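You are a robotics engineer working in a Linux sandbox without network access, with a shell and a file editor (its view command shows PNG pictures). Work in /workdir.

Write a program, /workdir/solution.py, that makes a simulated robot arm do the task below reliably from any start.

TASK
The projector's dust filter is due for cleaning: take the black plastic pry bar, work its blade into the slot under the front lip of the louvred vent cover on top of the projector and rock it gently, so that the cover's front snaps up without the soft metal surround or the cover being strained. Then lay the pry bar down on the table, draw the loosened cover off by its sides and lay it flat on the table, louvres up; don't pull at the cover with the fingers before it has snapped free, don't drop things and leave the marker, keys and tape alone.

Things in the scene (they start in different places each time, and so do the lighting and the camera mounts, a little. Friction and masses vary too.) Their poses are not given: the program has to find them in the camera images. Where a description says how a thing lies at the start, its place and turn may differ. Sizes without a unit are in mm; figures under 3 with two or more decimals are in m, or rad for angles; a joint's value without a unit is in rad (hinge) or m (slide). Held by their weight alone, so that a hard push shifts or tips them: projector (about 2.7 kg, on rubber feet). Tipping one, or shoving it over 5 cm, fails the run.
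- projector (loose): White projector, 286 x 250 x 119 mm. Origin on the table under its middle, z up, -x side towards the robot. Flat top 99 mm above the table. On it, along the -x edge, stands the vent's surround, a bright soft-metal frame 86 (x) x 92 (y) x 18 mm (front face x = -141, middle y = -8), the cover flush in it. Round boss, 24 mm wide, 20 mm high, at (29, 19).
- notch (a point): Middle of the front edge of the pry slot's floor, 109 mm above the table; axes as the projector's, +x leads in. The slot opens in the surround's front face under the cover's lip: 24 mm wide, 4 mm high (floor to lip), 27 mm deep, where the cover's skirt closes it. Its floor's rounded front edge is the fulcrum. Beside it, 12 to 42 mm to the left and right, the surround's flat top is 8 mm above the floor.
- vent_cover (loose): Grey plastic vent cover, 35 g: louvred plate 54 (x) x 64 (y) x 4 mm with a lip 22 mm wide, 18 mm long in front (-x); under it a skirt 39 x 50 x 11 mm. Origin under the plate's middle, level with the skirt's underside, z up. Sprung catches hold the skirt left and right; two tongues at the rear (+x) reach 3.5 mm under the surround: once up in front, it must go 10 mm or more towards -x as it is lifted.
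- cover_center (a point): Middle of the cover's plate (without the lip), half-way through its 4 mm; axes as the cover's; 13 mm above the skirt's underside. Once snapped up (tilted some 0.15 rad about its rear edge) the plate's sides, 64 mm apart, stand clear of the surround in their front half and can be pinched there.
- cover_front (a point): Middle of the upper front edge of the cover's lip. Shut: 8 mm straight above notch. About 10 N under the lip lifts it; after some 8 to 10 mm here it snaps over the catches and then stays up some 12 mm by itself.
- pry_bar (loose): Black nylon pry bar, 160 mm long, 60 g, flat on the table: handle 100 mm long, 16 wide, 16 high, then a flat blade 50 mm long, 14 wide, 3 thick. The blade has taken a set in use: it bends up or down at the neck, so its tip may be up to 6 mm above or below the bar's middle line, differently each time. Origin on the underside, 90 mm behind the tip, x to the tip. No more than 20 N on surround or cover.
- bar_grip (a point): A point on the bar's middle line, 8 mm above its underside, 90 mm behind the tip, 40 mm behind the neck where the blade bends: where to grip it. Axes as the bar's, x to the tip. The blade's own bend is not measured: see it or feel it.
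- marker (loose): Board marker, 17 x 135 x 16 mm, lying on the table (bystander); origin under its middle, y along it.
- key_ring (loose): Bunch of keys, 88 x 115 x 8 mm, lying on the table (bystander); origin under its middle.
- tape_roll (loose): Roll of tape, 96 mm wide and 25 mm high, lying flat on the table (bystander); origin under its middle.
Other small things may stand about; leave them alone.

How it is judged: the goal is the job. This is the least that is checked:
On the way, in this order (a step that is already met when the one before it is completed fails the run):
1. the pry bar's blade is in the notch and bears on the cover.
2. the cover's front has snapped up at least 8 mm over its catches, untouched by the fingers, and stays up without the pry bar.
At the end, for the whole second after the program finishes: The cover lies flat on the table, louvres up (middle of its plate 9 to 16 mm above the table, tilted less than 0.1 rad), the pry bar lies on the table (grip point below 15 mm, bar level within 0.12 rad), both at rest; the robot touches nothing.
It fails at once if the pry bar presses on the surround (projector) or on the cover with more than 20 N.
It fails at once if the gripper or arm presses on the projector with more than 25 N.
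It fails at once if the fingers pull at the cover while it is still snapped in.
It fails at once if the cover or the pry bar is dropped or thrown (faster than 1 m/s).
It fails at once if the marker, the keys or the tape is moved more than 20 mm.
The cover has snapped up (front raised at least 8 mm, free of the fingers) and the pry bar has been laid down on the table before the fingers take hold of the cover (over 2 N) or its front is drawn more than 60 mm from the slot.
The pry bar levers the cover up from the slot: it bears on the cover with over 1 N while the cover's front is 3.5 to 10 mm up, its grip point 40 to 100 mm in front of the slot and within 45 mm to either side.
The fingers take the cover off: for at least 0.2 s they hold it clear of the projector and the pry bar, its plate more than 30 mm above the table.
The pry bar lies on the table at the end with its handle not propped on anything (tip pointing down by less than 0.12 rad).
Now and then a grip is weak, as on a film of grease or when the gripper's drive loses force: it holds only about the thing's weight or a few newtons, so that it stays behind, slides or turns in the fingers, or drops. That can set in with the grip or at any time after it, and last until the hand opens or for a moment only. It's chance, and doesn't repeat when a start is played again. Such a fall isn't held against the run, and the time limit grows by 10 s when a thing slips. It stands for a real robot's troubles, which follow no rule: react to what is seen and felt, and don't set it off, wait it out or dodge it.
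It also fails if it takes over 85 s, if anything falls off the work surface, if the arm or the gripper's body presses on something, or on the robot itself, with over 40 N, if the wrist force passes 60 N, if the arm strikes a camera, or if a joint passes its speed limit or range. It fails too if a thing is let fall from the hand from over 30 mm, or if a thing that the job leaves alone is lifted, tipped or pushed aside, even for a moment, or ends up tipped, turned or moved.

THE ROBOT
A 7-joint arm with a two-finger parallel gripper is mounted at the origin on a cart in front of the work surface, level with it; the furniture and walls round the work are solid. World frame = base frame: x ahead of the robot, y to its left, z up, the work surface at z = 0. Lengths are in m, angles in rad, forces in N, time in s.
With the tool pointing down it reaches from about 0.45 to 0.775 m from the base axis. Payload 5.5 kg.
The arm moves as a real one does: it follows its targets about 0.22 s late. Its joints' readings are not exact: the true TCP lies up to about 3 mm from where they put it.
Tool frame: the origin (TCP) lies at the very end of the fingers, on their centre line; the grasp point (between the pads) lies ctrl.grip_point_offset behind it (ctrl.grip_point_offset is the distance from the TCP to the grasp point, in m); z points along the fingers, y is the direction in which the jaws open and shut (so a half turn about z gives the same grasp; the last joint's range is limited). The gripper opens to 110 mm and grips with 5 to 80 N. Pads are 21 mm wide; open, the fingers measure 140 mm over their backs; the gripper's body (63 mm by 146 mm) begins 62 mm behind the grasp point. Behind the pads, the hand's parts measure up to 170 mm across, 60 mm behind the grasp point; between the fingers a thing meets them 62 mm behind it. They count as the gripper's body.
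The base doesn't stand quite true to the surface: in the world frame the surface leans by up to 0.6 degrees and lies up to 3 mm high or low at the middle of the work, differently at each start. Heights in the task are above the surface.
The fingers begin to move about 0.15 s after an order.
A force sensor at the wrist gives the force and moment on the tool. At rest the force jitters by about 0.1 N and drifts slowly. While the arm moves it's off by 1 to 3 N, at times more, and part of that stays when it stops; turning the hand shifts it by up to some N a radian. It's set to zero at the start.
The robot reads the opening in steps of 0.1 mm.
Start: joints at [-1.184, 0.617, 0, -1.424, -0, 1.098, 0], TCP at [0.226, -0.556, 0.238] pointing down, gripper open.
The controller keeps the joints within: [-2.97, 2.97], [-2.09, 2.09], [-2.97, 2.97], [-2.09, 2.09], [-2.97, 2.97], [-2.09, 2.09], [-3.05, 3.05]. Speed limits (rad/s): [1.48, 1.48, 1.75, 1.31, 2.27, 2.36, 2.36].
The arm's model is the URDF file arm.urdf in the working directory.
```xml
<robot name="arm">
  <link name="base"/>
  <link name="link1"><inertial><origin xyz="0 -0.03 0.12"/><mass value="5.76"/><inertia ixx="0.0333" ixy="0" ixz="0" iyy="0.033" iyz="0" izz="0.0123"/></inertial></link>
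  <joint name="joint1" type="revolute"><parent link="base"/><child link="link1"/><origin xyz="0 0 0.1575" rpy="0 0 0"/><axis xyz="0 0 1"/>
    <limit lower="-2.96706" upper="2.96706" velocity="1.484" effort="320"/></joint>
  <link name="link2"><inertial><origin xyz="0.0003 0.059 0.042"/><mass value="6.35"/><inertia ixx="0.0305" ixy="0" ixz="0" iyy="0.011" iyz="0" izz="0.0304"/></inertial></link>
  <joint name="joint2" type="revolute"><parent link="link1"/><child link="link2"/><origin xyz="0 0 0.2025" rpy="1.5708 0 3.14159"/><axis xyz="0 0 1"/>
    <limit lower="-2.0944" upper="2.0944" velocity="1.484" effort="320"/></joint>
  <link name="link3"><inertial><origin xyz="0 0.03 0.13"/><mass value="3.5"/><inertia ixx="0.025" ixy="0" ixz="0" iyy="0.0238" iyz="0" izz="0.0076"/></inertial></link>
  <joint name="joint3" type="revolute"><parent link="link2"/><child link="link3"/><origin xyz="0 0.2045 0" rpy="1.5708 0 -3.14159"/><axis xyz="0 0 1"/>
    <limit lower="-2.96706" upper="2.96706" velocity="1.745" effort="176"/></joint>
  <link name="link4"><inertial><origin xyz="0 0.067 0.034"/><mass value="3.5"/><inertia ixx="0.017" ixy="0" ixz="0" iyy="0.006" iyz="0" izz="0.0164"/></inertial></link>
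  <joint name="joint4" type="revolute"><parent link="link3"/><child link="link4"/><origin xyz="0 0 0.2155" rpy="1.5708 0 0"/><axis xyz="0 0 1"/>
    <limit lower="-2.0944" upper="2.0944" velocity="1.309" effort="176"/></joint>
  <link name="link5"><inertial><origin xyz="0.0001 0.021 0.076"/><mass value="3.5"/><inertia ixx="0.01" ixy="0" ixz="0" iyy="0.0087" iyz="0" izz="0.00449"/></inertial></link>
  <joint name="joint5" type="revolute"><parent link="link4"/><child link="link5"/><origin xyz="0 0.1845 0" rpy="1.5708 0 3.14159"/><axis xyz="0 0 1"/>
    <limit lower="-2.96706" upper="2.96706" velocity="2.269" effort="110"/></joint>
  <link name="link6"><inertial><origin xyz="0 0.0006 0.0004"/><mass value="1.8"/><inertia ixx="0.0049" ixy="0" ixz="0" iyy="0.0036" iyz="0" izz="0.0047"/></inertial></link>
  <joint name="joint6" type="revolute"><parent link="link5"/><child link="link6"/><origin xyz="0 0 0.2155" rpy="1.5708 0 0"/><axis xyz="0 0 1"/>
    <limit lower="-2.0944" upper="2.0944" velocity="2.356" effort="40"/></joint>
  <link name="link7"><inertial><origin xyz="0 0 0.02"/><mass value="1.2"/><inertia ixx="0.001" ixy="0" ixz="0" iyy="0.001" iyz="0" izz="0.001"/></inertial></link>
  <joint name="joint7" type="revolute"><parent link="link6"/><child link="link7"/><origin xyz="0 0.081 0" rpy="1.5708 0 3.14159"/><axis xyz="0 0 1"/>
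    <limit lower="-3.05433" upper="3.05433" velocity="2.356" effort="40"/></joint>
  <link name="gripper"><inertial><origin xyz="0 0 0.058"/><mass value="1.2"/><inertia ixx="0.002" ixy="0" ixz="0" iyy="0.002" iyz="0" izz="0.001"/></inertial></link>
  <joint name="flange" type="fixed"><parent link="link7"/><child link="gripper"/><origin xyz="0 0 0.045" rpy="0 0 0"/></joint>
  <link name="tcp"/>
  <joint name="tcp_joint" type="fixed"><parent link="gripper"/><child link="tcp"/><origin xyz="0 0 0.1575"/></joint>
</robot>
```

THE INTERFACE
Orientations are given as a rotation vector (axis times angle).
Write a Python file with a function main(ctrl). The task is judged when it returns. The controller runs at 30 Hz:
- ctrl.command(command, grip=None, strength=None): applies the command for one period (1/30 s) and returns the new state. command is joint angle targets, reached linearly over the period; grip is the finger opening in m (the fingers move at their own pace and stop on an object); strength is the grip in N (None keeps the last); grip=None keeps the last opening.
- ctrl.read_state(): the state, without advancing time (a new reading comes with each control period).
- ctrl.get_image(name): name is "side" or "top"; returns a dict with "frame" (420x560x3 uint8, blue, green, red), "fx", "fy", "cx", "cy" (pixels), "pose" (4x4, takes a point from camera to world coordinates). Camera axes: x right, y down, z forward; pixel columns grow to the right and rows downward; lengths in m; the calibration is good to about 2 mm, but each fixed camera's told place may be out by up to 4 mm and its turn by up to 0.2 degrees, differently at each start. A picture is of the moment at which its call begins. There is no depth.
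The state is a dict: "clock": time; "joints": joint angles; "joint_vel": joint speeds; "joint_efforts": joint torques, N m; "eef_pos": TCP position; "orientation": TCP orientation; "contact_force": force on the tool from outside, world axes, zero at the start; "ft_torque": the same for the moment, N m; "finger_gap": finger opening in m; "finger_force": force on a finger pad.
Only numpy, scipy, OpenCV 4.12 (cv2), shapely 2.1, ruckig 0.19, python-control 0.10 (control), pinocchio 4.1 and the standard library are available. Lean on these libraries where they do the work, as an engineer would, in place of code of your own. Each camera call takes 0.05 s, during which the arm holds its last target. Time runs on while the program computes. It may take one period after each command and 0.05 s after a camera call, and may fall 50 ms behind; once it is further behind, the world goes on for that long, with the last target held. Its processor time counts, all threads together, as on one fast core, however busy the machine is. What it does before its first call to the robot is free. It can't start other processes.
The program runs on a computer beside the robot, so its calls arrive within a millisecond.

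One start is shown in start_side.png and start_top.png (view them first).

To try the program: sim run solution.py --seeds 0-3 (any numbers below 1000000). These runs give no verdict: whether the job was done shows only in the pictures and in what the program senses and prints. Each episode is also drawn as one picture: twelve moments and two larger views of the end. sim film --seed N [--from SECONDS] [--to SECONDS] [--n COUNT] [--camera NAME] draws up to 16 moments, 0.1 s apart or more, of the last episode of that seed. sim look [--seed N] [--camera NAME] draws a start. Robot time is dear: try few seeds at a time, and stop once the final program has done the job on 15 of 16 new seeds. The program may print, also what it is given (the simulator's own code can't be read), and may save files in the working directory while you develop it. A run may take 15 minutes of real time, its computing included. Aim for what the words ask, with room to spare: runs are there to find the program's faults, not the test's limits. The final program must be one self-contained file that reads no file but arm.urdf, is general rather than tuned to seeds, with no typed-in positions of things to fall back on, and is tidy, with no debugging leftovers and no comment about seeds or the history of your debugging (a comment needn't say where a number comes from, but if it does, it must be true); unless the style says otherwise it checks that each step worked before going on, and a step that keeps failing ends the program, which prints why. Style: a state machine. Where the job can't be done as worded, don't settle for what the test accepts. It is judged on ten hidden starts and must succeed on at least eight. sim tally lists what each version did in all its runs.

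```bash
cd /workdir; ls -la; sim --help; nproc
```

View /workdir/start_side.png

View /workdir/start_top.png

```text
total 620
drwxr-xr-x  3 agent agent   4096 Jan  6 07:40 .
drwxr-xr-x 23 root  root    4096 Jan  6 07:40 ..
-rw-r--r--  1 agent agent   3287 Jan  1  1970 arm.urdf
drwxr-xr-x  2 agent agent   4096 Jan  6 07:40 pics
-rw-r--r--  1 agent agent 325015 Jan  1  1970 start_side.png
-rw-r--r--  1 agent agent 290151 Jan  1  1970 start_top.png
usage: sim [-h] {run,look,film,tally} ...

positional arguments:
  {run,look,film,tally}

options:
  -h, --help            show this help message and exit
4
```

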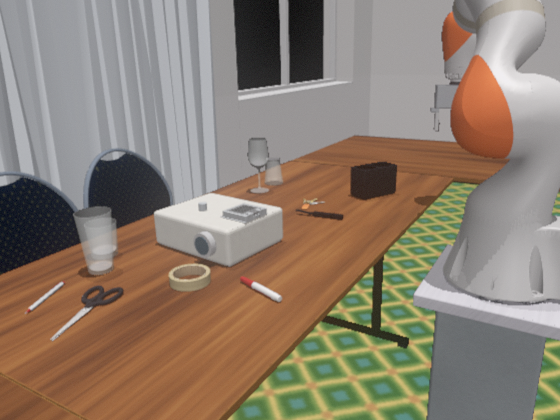

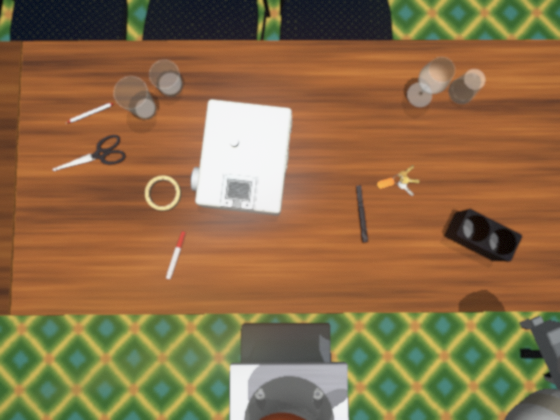

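```bash
cd /workdir; sim run --help; sim look --help; sim film --help; for s in 0 1 2 3 4 5; do sim look --seed $s; done; ls pics; sim tally; python3 -c "import cv2,numpy,scipy,matplotlib;print('ok')"
```

```text
usage: sim run [-h] [--seeds SEEDS] [--film] program

positional arguments:
  program

options:
  -h, --help     show this help message and exit
  --seeds SEEDS
  --film
usage: sim look [-h] [--seed SEED] [--camera CAMERA]

options:
  -h, --help       show this help message and exit
  --seed SEED
  --camera CAMERA
usage: sim film [-h] [--seed SEED] [--from START] [--to STOP] [--n N]
                [--camera CAMERA]

options:
  -h, --help       show this help message and exit
  --seed SEED
  --from START
  --to STOP
  --n N
  --camera CAMERA
picture: /workdir/pics/look_1.png
picture: /workdir/pics/look_2.png
picture: /workdir/pics/look_3.png
picture: /workdir/pics/look_4.png
picture: /workdir/pics/look_5.png
picture: /workdir/pics/look_6.png
look_1.png
look_2.png
look_3.png
look_4.png
look_5.png
look_6.png
no runs yet
ok
```

View /workdir/pics/look_1.png

```bash
cd /workdir; mkdir -p dev data; cat > dev/grab.py <<'E'
import numpy as np, pickle, time, os
def main(ctrl):
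    s=ctrl.read_state()
    d={'state':s,'off':ctrl.grip_point_offset}
    for n in ('top','side'):
        d[n]=[ctrl.get_image(n) for _ in range(3)]
    k=len(os.listdir('/workdir/data'))
    pickle.dump(d,open('/workdir/data/g_%d.pkl'%int(time.time()*1000),'wb'))
    np.set_printoptions(precision=4,suppress=True)
    print(s,d['off'],[a for a in dir(ctrl) if a[0]!='_'])
    for n in ('top','side'):
        print({k:v for k,v in d[n][0].items() if k!='frame'})
E
time sim run dev/grab.py --seeds 0-1; ls data pics
```

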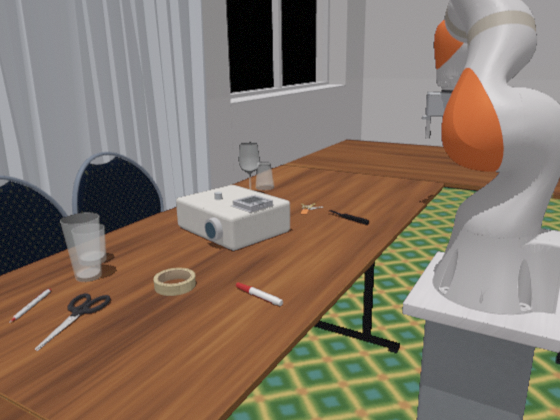

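```text
seed 0: ran (1.6 s)
  peaks (forces smoothed over 0.04 s; joint_speed as a share of its limit): {'wrist_N': 0.05, 'joint_speed': 0.0}
  printed:
    {'clock': 0.0, 'joints': array([-1.184 ,  0.6173,  0.    , -1.4244, -0.    ,  1.0983,  0.    ]), 'joint_vel': array([-0.0015, -0.0004, -0.0012,  0.0002,  0.001 ,  0.0025,  0.0001]), 'joint_efforts': array([ -0.1134, -60.04  ,  -0.5072,  24.8698,  -0.631 ,  -0.0347,
             0.0076]), 'eef_pos': array([ 0.2263, -0.5557,  0.2375]), 'orientation': array([ 1.7523,  2.6059, -0.0014]), 'contact_force': array([0., 0., 0.]), 'ft_torque': array([-0.0019, -0.0012, -0.0028]), 'finger_force': 0.0, 'finger_gap': 0.11055000000000001} 0.0125 ['Unreachable', 'command', 'get_image', 'grip_point_offset', 'read_state']
    {'fx': 506.22244118441495, 'fy': 506.22244118441495, 'cx': 283.04133322739017, 'cy': 206.167994607755, 'pose': array([[ 0.0041, -0.9965,  0.0833,  0.46  ],
           [-1.    , -0.0038,  0.004 ,  0.0158],
           [-0.0037, -0.0833, -0.9965,  1.4068],
           [ 0.    ,  0.    ,  0.    ,  1.    ]])}
    {'fx': 480.0068842959461, 'fy': 480.0068842959461, 'cx': 279.730660747506, 'cy': 209.08411807405975, 'pose': array([[-0.8646, -0.1439,  0.4815, -0.0922],
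           [-0.5022,  0.2821, -0.8175,  1.0842],
           [-0.0182, -0.9485, -0.3161,  0.5195],
           [ 0.    ,  0.    ,  0.    ,  1.    ]])}
seed 1: ran (1.6 s)
  peaks (forces smoothed over 0.04 s; joint_speed as a share of its limit): {'wrist_N': 0.04, 'joint_speed': 0.0}
  printed:
    {'clock': 0.0, 'joints': array([-1.184 ,  0.6173,  0.    , -1.4244,  0.    ,  1.0983, -0.    ]), 'joint_vel': array([-0.0012,  0.    ,  0.0016,  0.0009,  0.0009,  0.0004,  0.0007]), 'joint_efforts': array([  0.4793, -60.1191,  -0.2161,  24.8368,  -0.593 ,  -0.0228,
             0.0074]), 'eef_pos': array([ 0.2263, -0.5557,  0.2375]), 'orientation': array([ 1.7523,  2.6059, -0.0014]), 'contact_force': array([0., 0., 0.]), 'ft_torque': array([ 0.0028, -0.0064,  0.0019]), 'finger_force': 0.0, 'finger_gap': 0.11055000000000001} 0.0125 ['Unreachable', 'command', 'get_image', 'grip_point_offset', 'read_state']
    {'fx': 506.22244118441495, 'fy': 506.22244118441495, 'cx': 283.04133322739017, 'cy': 206.167994607755, 'pose': array([[-0.0193, -0.9985,  0.0505,  0.4736],
           [-0.9998,  0.0189, -0.0084,  0.013 ],
           [ 0.0075, -0.0506, -0.9987,  1.4017],
           [ 0.    ,  0.    ,  0.    ,  1.    ]])}
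    {'fx': 480.0068842959461, 'fy': 480.0068842959461, 'cx': 279.730660747506, 'cy': 209.08411807405975, 'pose': array([[-0.8729, -0.164 ,  0.4595, -0.0703],
           [-0.4879,  0.2945, -0.8217,  1.0926],
           [-0.0005, -0.9415, -0.3371,  0.5382],
           [ 0.    ,  0.    ,  0.    ,  1.    ]])}
2 run
data:
g_1799221317675.pkl
g_1799221317683.pkl

pics:
look_1.png
look_2.png
look_3.png
look_4.png
look_5.png
look_6.png

real	0m3.215s
user	0m0.031s
sys	0m0.000s
```

```bash
cd /workdir; sed -i '/print(/d;/for n in (.top.,.side.):$/{x;s/^/x/;/xx/{x;d};x}' dev/grab.py; cat dev/grab.py; sim run dev/grab.py --seeds 2-15 >/dev/null; cat > dev/mont.py <<'E'
import pickle,glob,cv2,numpy as np
D=[pickle.load(open(f,'rb')) for f in sorted(glob.glob('data/g_*'))]
print(len(D))
ims=[d['top'][0]['frame'][30:330,40:540] for d in D]
cv2.imwrite('pics/m.png',np.vstack([np.hstack(ims[i:i+4]) for i in range(0,16,4)]))
d=D[0]
print(np.std(d['top'][0]['frame'].astype(float)-d['top'][1]['frame']))
a=cv2.resize(np.mean([i['frame'] for i in d['top']],0).astype(np.uint8)[80:280,170:420],None,fx=5,fy=5,interpolation=cv2.INTER_CUBIC)
cv2.imwrite('pics/z.png',a)
a=cv2.resize(np.mean([i['frame'] for i in d['side']],0).astype(np.uint8)[160:270,160:390],None,fx=6,fy=6,interpolation=cv2.INTER_CUBIC)
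cv2.imwrite('pics/z2.png',a)
E
python3 dev/mont.py
```

View /workdir/pics/m.png

View /workdir/pics/z.png

View /workdir/pics/z2.png

```text
import numpy as np, pickle, time, os
def main(ctrl):
    s=ctrl.read_state()
    d={'state':s,'off':ctrl.grip_point_offset}
    for n in ('top','side'):
        d[n]=[ctrl.get_image(n) for _ in range(3)]
    k=len(os.listdir('/workdir/data'))
    pickle.dump(d,open('/workdir/data/g_%d.pkl'%int(time.time()*1000),'wb'))
    np.set_printoptions(precision=4,suppress=True)
16
1.1213166354694042
```

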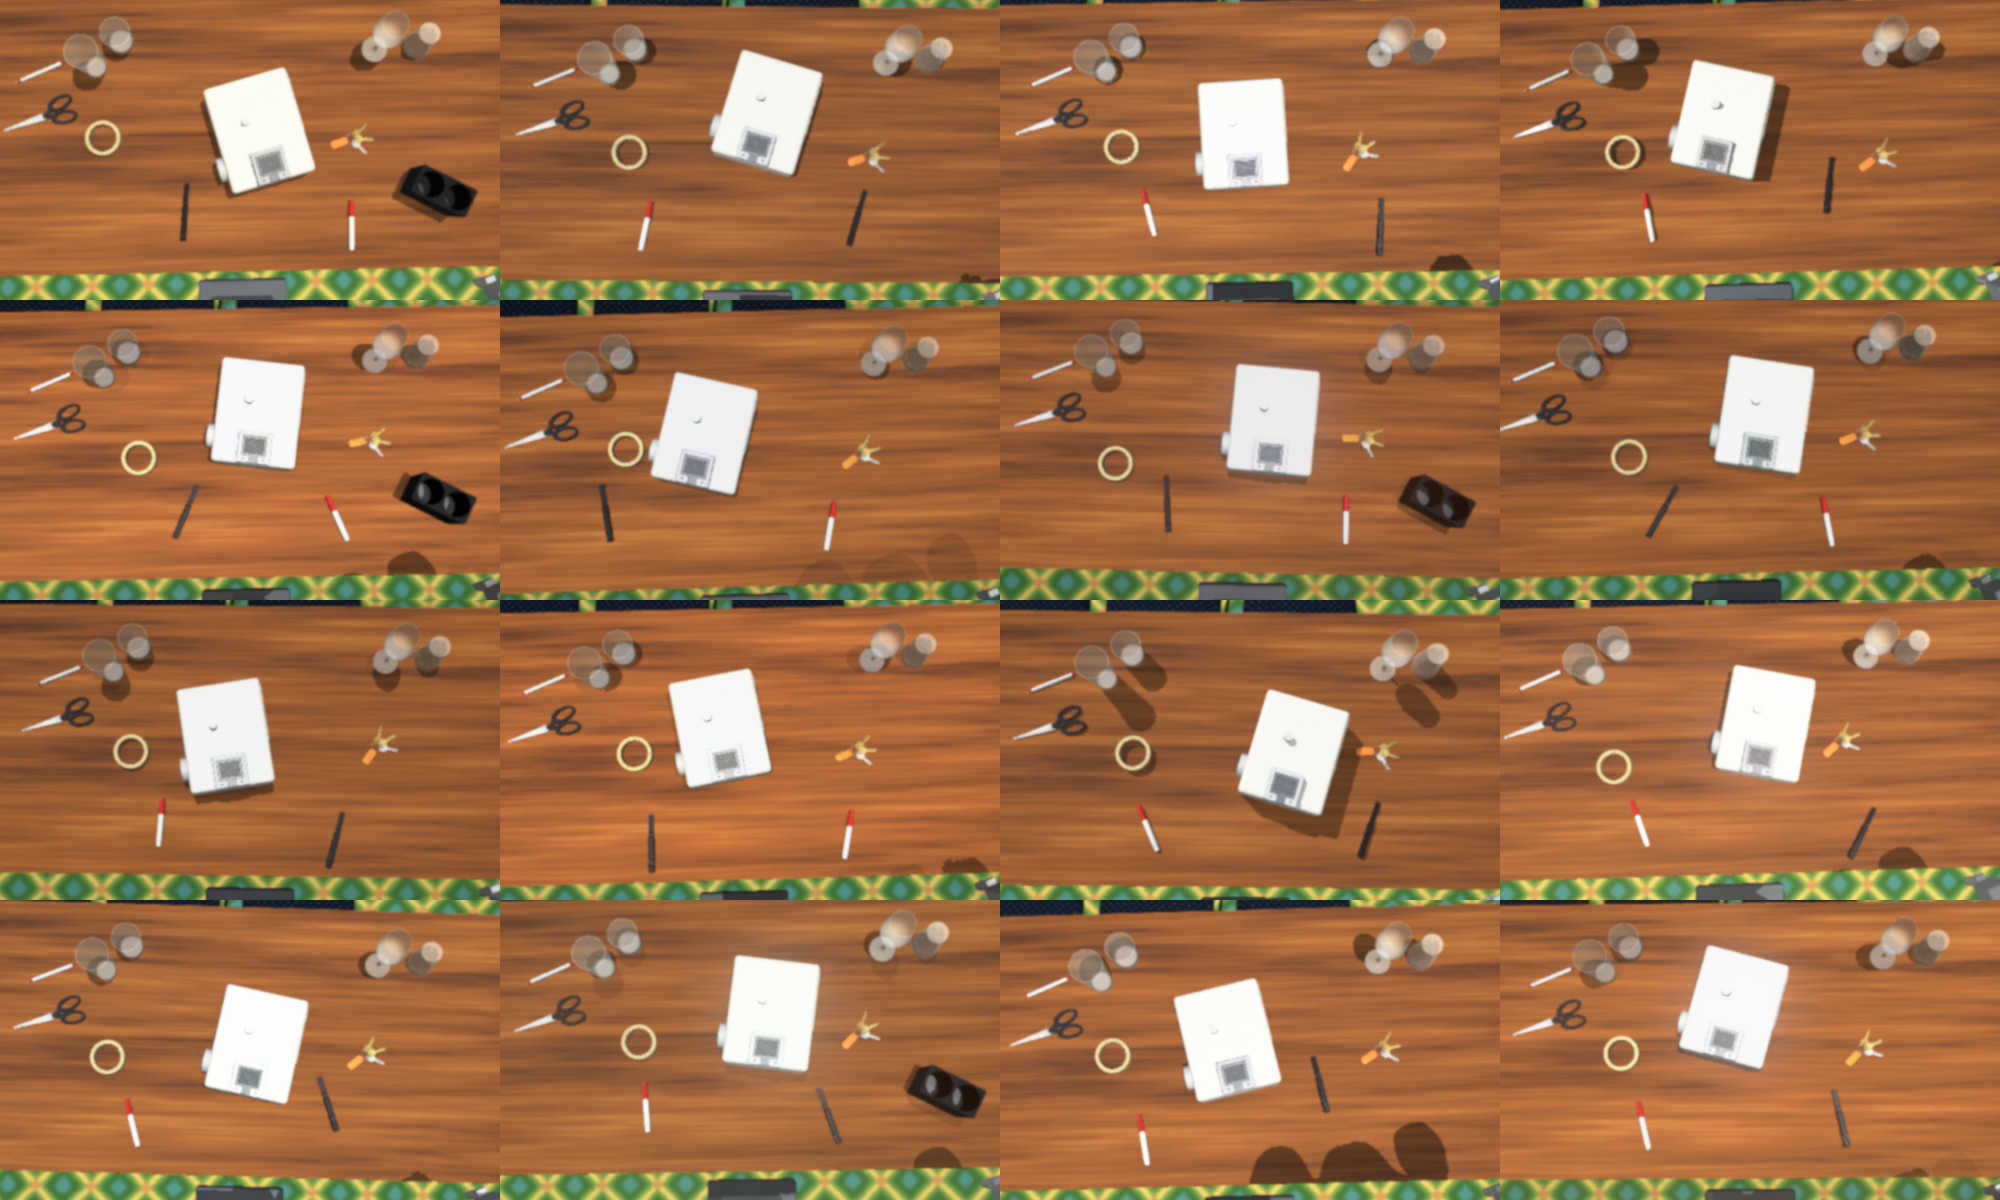

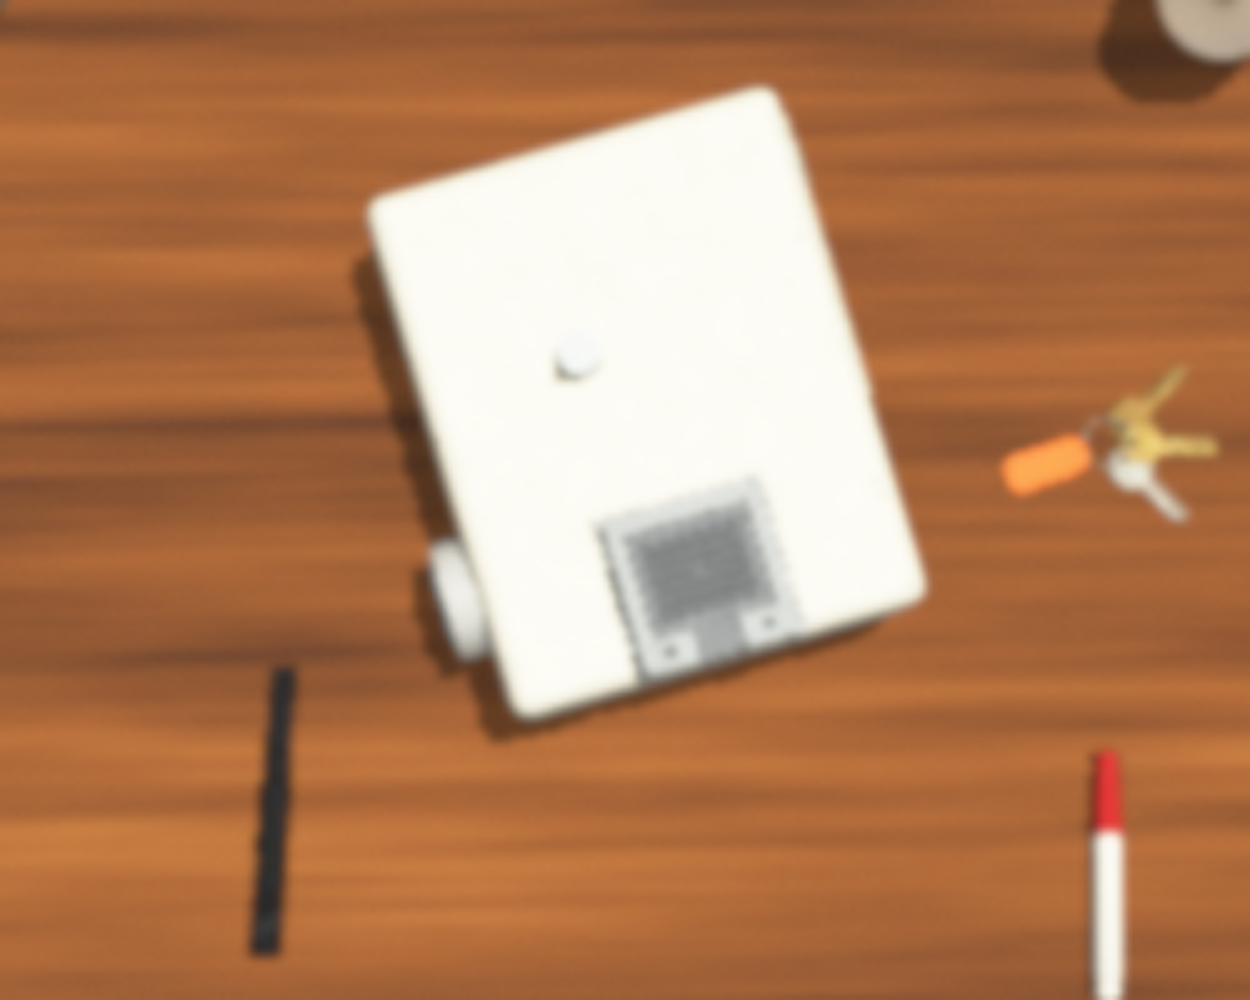

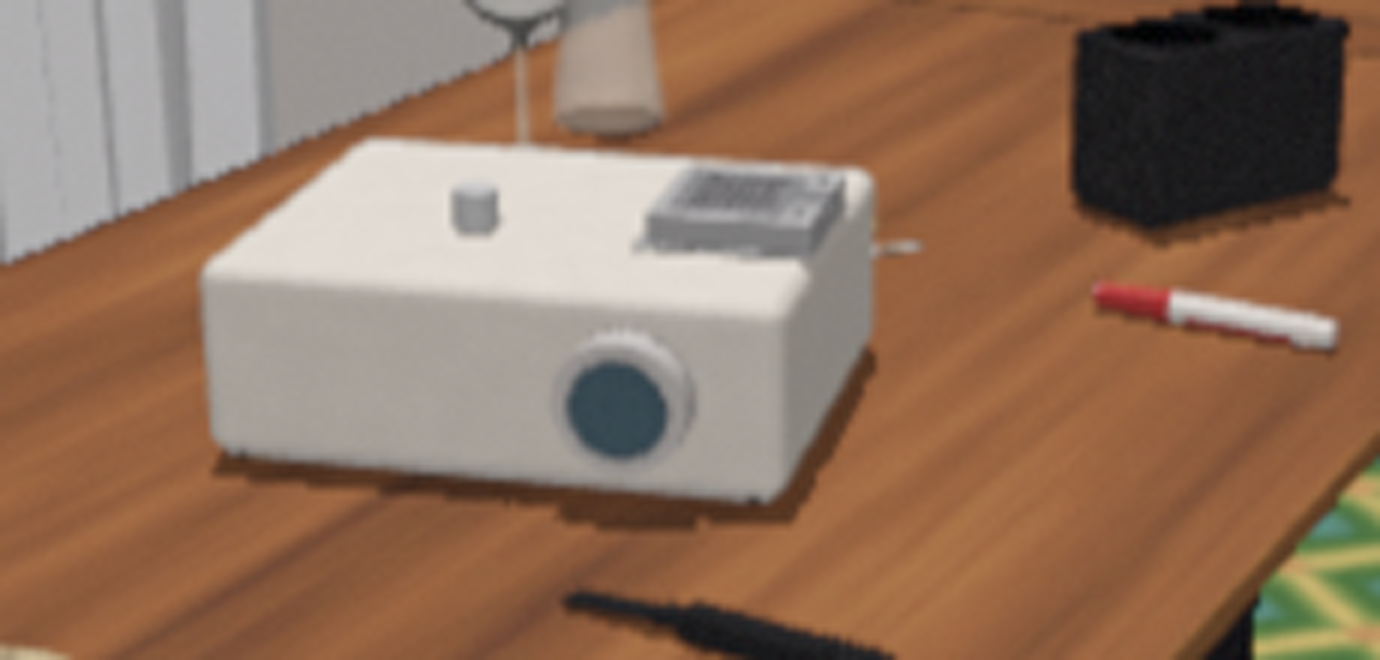

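```bash
cd /workdir; cat > dev/vis.py <<'E'
import numpy as np, cv2
CELL = 0.002
MAP_X = (0.30, 1.10)
MAP_Y = (-0.60, 0.60)

def project(cam, pts):
    pose = cam["pose"]
    c = (np.asarray(pts) - pose[:3, 3]) @ pose[:3, :3]
    return np.stack([cam["fx"] * c[..., 0] / c[..., 2] + cam["cx"], cam["fy"] * c[..., 1] / c[..., 2] + cam["cy"]], -1)

def sample(cam, pts):
    uv = project(cam, pts).astype(np.float32)
    return cv2.remap(cam["frame"], uv[..., 0], uv[..., 1], cv2.INTER_LINEAR).astype(np.float32)

def plan_view(cam, z):
    x, y = np.meshgrid(np.arange(*MAP_X, CELL), np.arange(*MAP_Y, CELL))
    return sample(cam, np.stack([x, y, np.full_like(x, z)], -1))

def cells_to_xy(c):
    return np.asarray(c) * CELL + (MAP_X[0], MAP_Y[0])

def box_of(mask_pts):
    (cx, cy), (w, h), a = cv2.minAreaRect(mask_pts)
    a = np.radians(a)
    if w < h:
        w, h, a = h, w, a + np.pi / 2
    return cells_to_xy((cx, cy)), (w + 1) * CELL, (h + 1) * CELL, (a + np.pi / 2) % np.pi - np.pi / 2

def blobs(mask, min_area):
    cs, _ = cv2.findContours(mask.astype(np.uint8), cv2.RETR_EXTERNAL, cv2.CHAIN_APPROX_NONE)
    return [c for c in cs if cv2.contourArea(c) * CELL**2 > min_area]
E
cat > dev/t1.py <<'E'
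import sys;sys.path.insert(0,'dev')
from vis import *
import pickle,glob
np.set_printoptions(precision=3,suppress=True)
D=[pickle.load(open(f,'rb')) for f in sorted(glob.glob('data/g_*'))]
rows=[];rows2=[];rows3=[]
for i,d in enumerate(D):
    cam=d['top'][0]
    v=plan_view(cam,0.095)
    m=cv2.morphologyEx((v.min(2)>140).astype(np.uint8),cv2.MORPH_CLOSE,np.ones((5,5)))
    c=max(blobs(m,0.01),key=cv2.contourArea)
    c0,L,W,a=box_of(c)
    ex=np.array([np.cos(a),np.sin(a)]);ey=np.array([-ex[1],ex[0]])
    n=c0-0.141*ex-0.008*ey
    u,w=np.meshgrid(np.arange(-.03,.11,.0006),np.arange(-.07,.07,.0006))
    P=n+u[...,None]*ex+w[...,None]*ey
    rows.append(sample(cam,np.dstack([P,u*0+.117])))
    v=plan_view(cam,0.012)
    m=(v[...,2]-v[...,0]<0.3*v[...,2]+6)&(v.max(2)<110)
    out=[]
    for b in blobs(m,0.0008):
        cb,l,wd,ab=box_of(b)
        if .13<l<.18 and wd<.03: out.append((cb,l,wd,ab))
    print(i,n,np.round([np.hypot(*n),L,W,a],3),[(o[0],np.round(o[1:],3)) for o in out])
    cb,l,wd,ab=out[0]
    ex=np.array([np.cos(ab),np.sin(ab)]);ey=np.array([-ex[1],ex[0]])
    u,w=np.meshgrid(np.arange(-.1,.1,.0005),np.arange(-.025,.025,.0005))
    P=cb+u[...,None]*ex+w[...,None]*ey
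    rows2.append(np.vstack([sample(cam,np.dstack([P,u*0+.012])),sample(d['side'][0],np.dstack([cb+u[...,None]*ex,.008-w]))]))
g=lambda r,n:np.vstack([np.hstack(r[i:i+n]) for i in range(0,16,n)])
cv2.imwrite('pics/m.png',g(rows,4));cv2.imwrite('pics/z.png',g(rows2,4))
E
python3 dev/t1.py
```

View /workdir/pics/m.png

View /workdir/pics/z.png

```text
0 [ 0.524 -0.078] [0.53  0.285 0.247 0.267] [(array([0.45 , 0.164]), array([ 0.155,  0.012, -0.083]))]
1 [0.605 0.001] [ 0.605  0.289  0.246 -0.298] [(array([ 0.465, -0.291]), array([ 0.156,  0.015, -0.291]))]
2 [0.523 0.003] [0.523 0.288 0.247 0.048] [(array([ 0.411, -0.368]), array([ 0.157,  0.019, -0.087]))]
3 [0.571 0.093] [ 0.579  0.286  0.246 -0.245] [(array([ 0.529, -0.23 ]), array([ 0.154,  0.015, -0.138]))]
4 [ 0.591 -0.017] [ 0.591  0.287  0.247 -0.139] [(array([0.472, 0.168]), array([ 0.156,  0.014, -0.413]))]
5 [0.558 0.133] [ 0.574  0.286  0.246 -0.262] [(array([0.496, 0.378]), array([0.156, 0.015, 0.15 ]))]
6 [ 0.564 -0.065] [ 0.567  0.287  0.249 -0.077] [(array([0.475, 0.212]), array([0.153, 0.013, 0.071]))]
7 [ 0.57  -0.047] [ 0.572  0.287  0.247 -0.17 ] [(array([0.461, 0.206]), array([ 0.157,  0.015, -0.528]))]
8 [0.531 0.052] [0.533 0.286 0.246 0.158] [(array([ 0.393, -0.232]), array([ 0.156,  0.016, -0.281]))]
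9 [0.556 0.037] [0.558 0.287 0.247 0.165] [(array([0.392, 0.258]), array([0.154, 0.016, 0.016]))]
10 [ 0.504 -0.079] [ 0.51   0.286  0.245 -0.285] [(array([ 0.439, -0.332]), array([ 0.156,  0.016, -0.322]))]
11 [ 0.556 -0.045] [ 0.558  0.289  0.249 -0.214] [(array([ 0.391, -0.342]), array([ 0.154,  0.017, -0.523]))]
12 [ 0.51  -0.002] [ 0.51   0.288  0.248 -0.202] [(array([ 0.495, -0.237]), array([0.157, 0.015, 0.322]))]
13 [ 0.57  -0.039] [ 0.571  0.289  0.249 -0.149] [(array([ 0.436, -0.216]), array([0.155, 0.016, 0.337]))]
14 [0.531 0.024] [0.531 0.291 0.248 0.21 ] [(array([ 0.553, -0.198]), array([0.155, 0.017, 0.197]))]
15 [0.603 0.075] [ 0.608  0.287  0.25  -0.275] []
Traceback (most recent call last):
  File "/workdir/dev/t1.py", line 25, in <module>
    cb,l,wd,ab=out[0]
               ~~~^^^
IndexError: list index out of range
```

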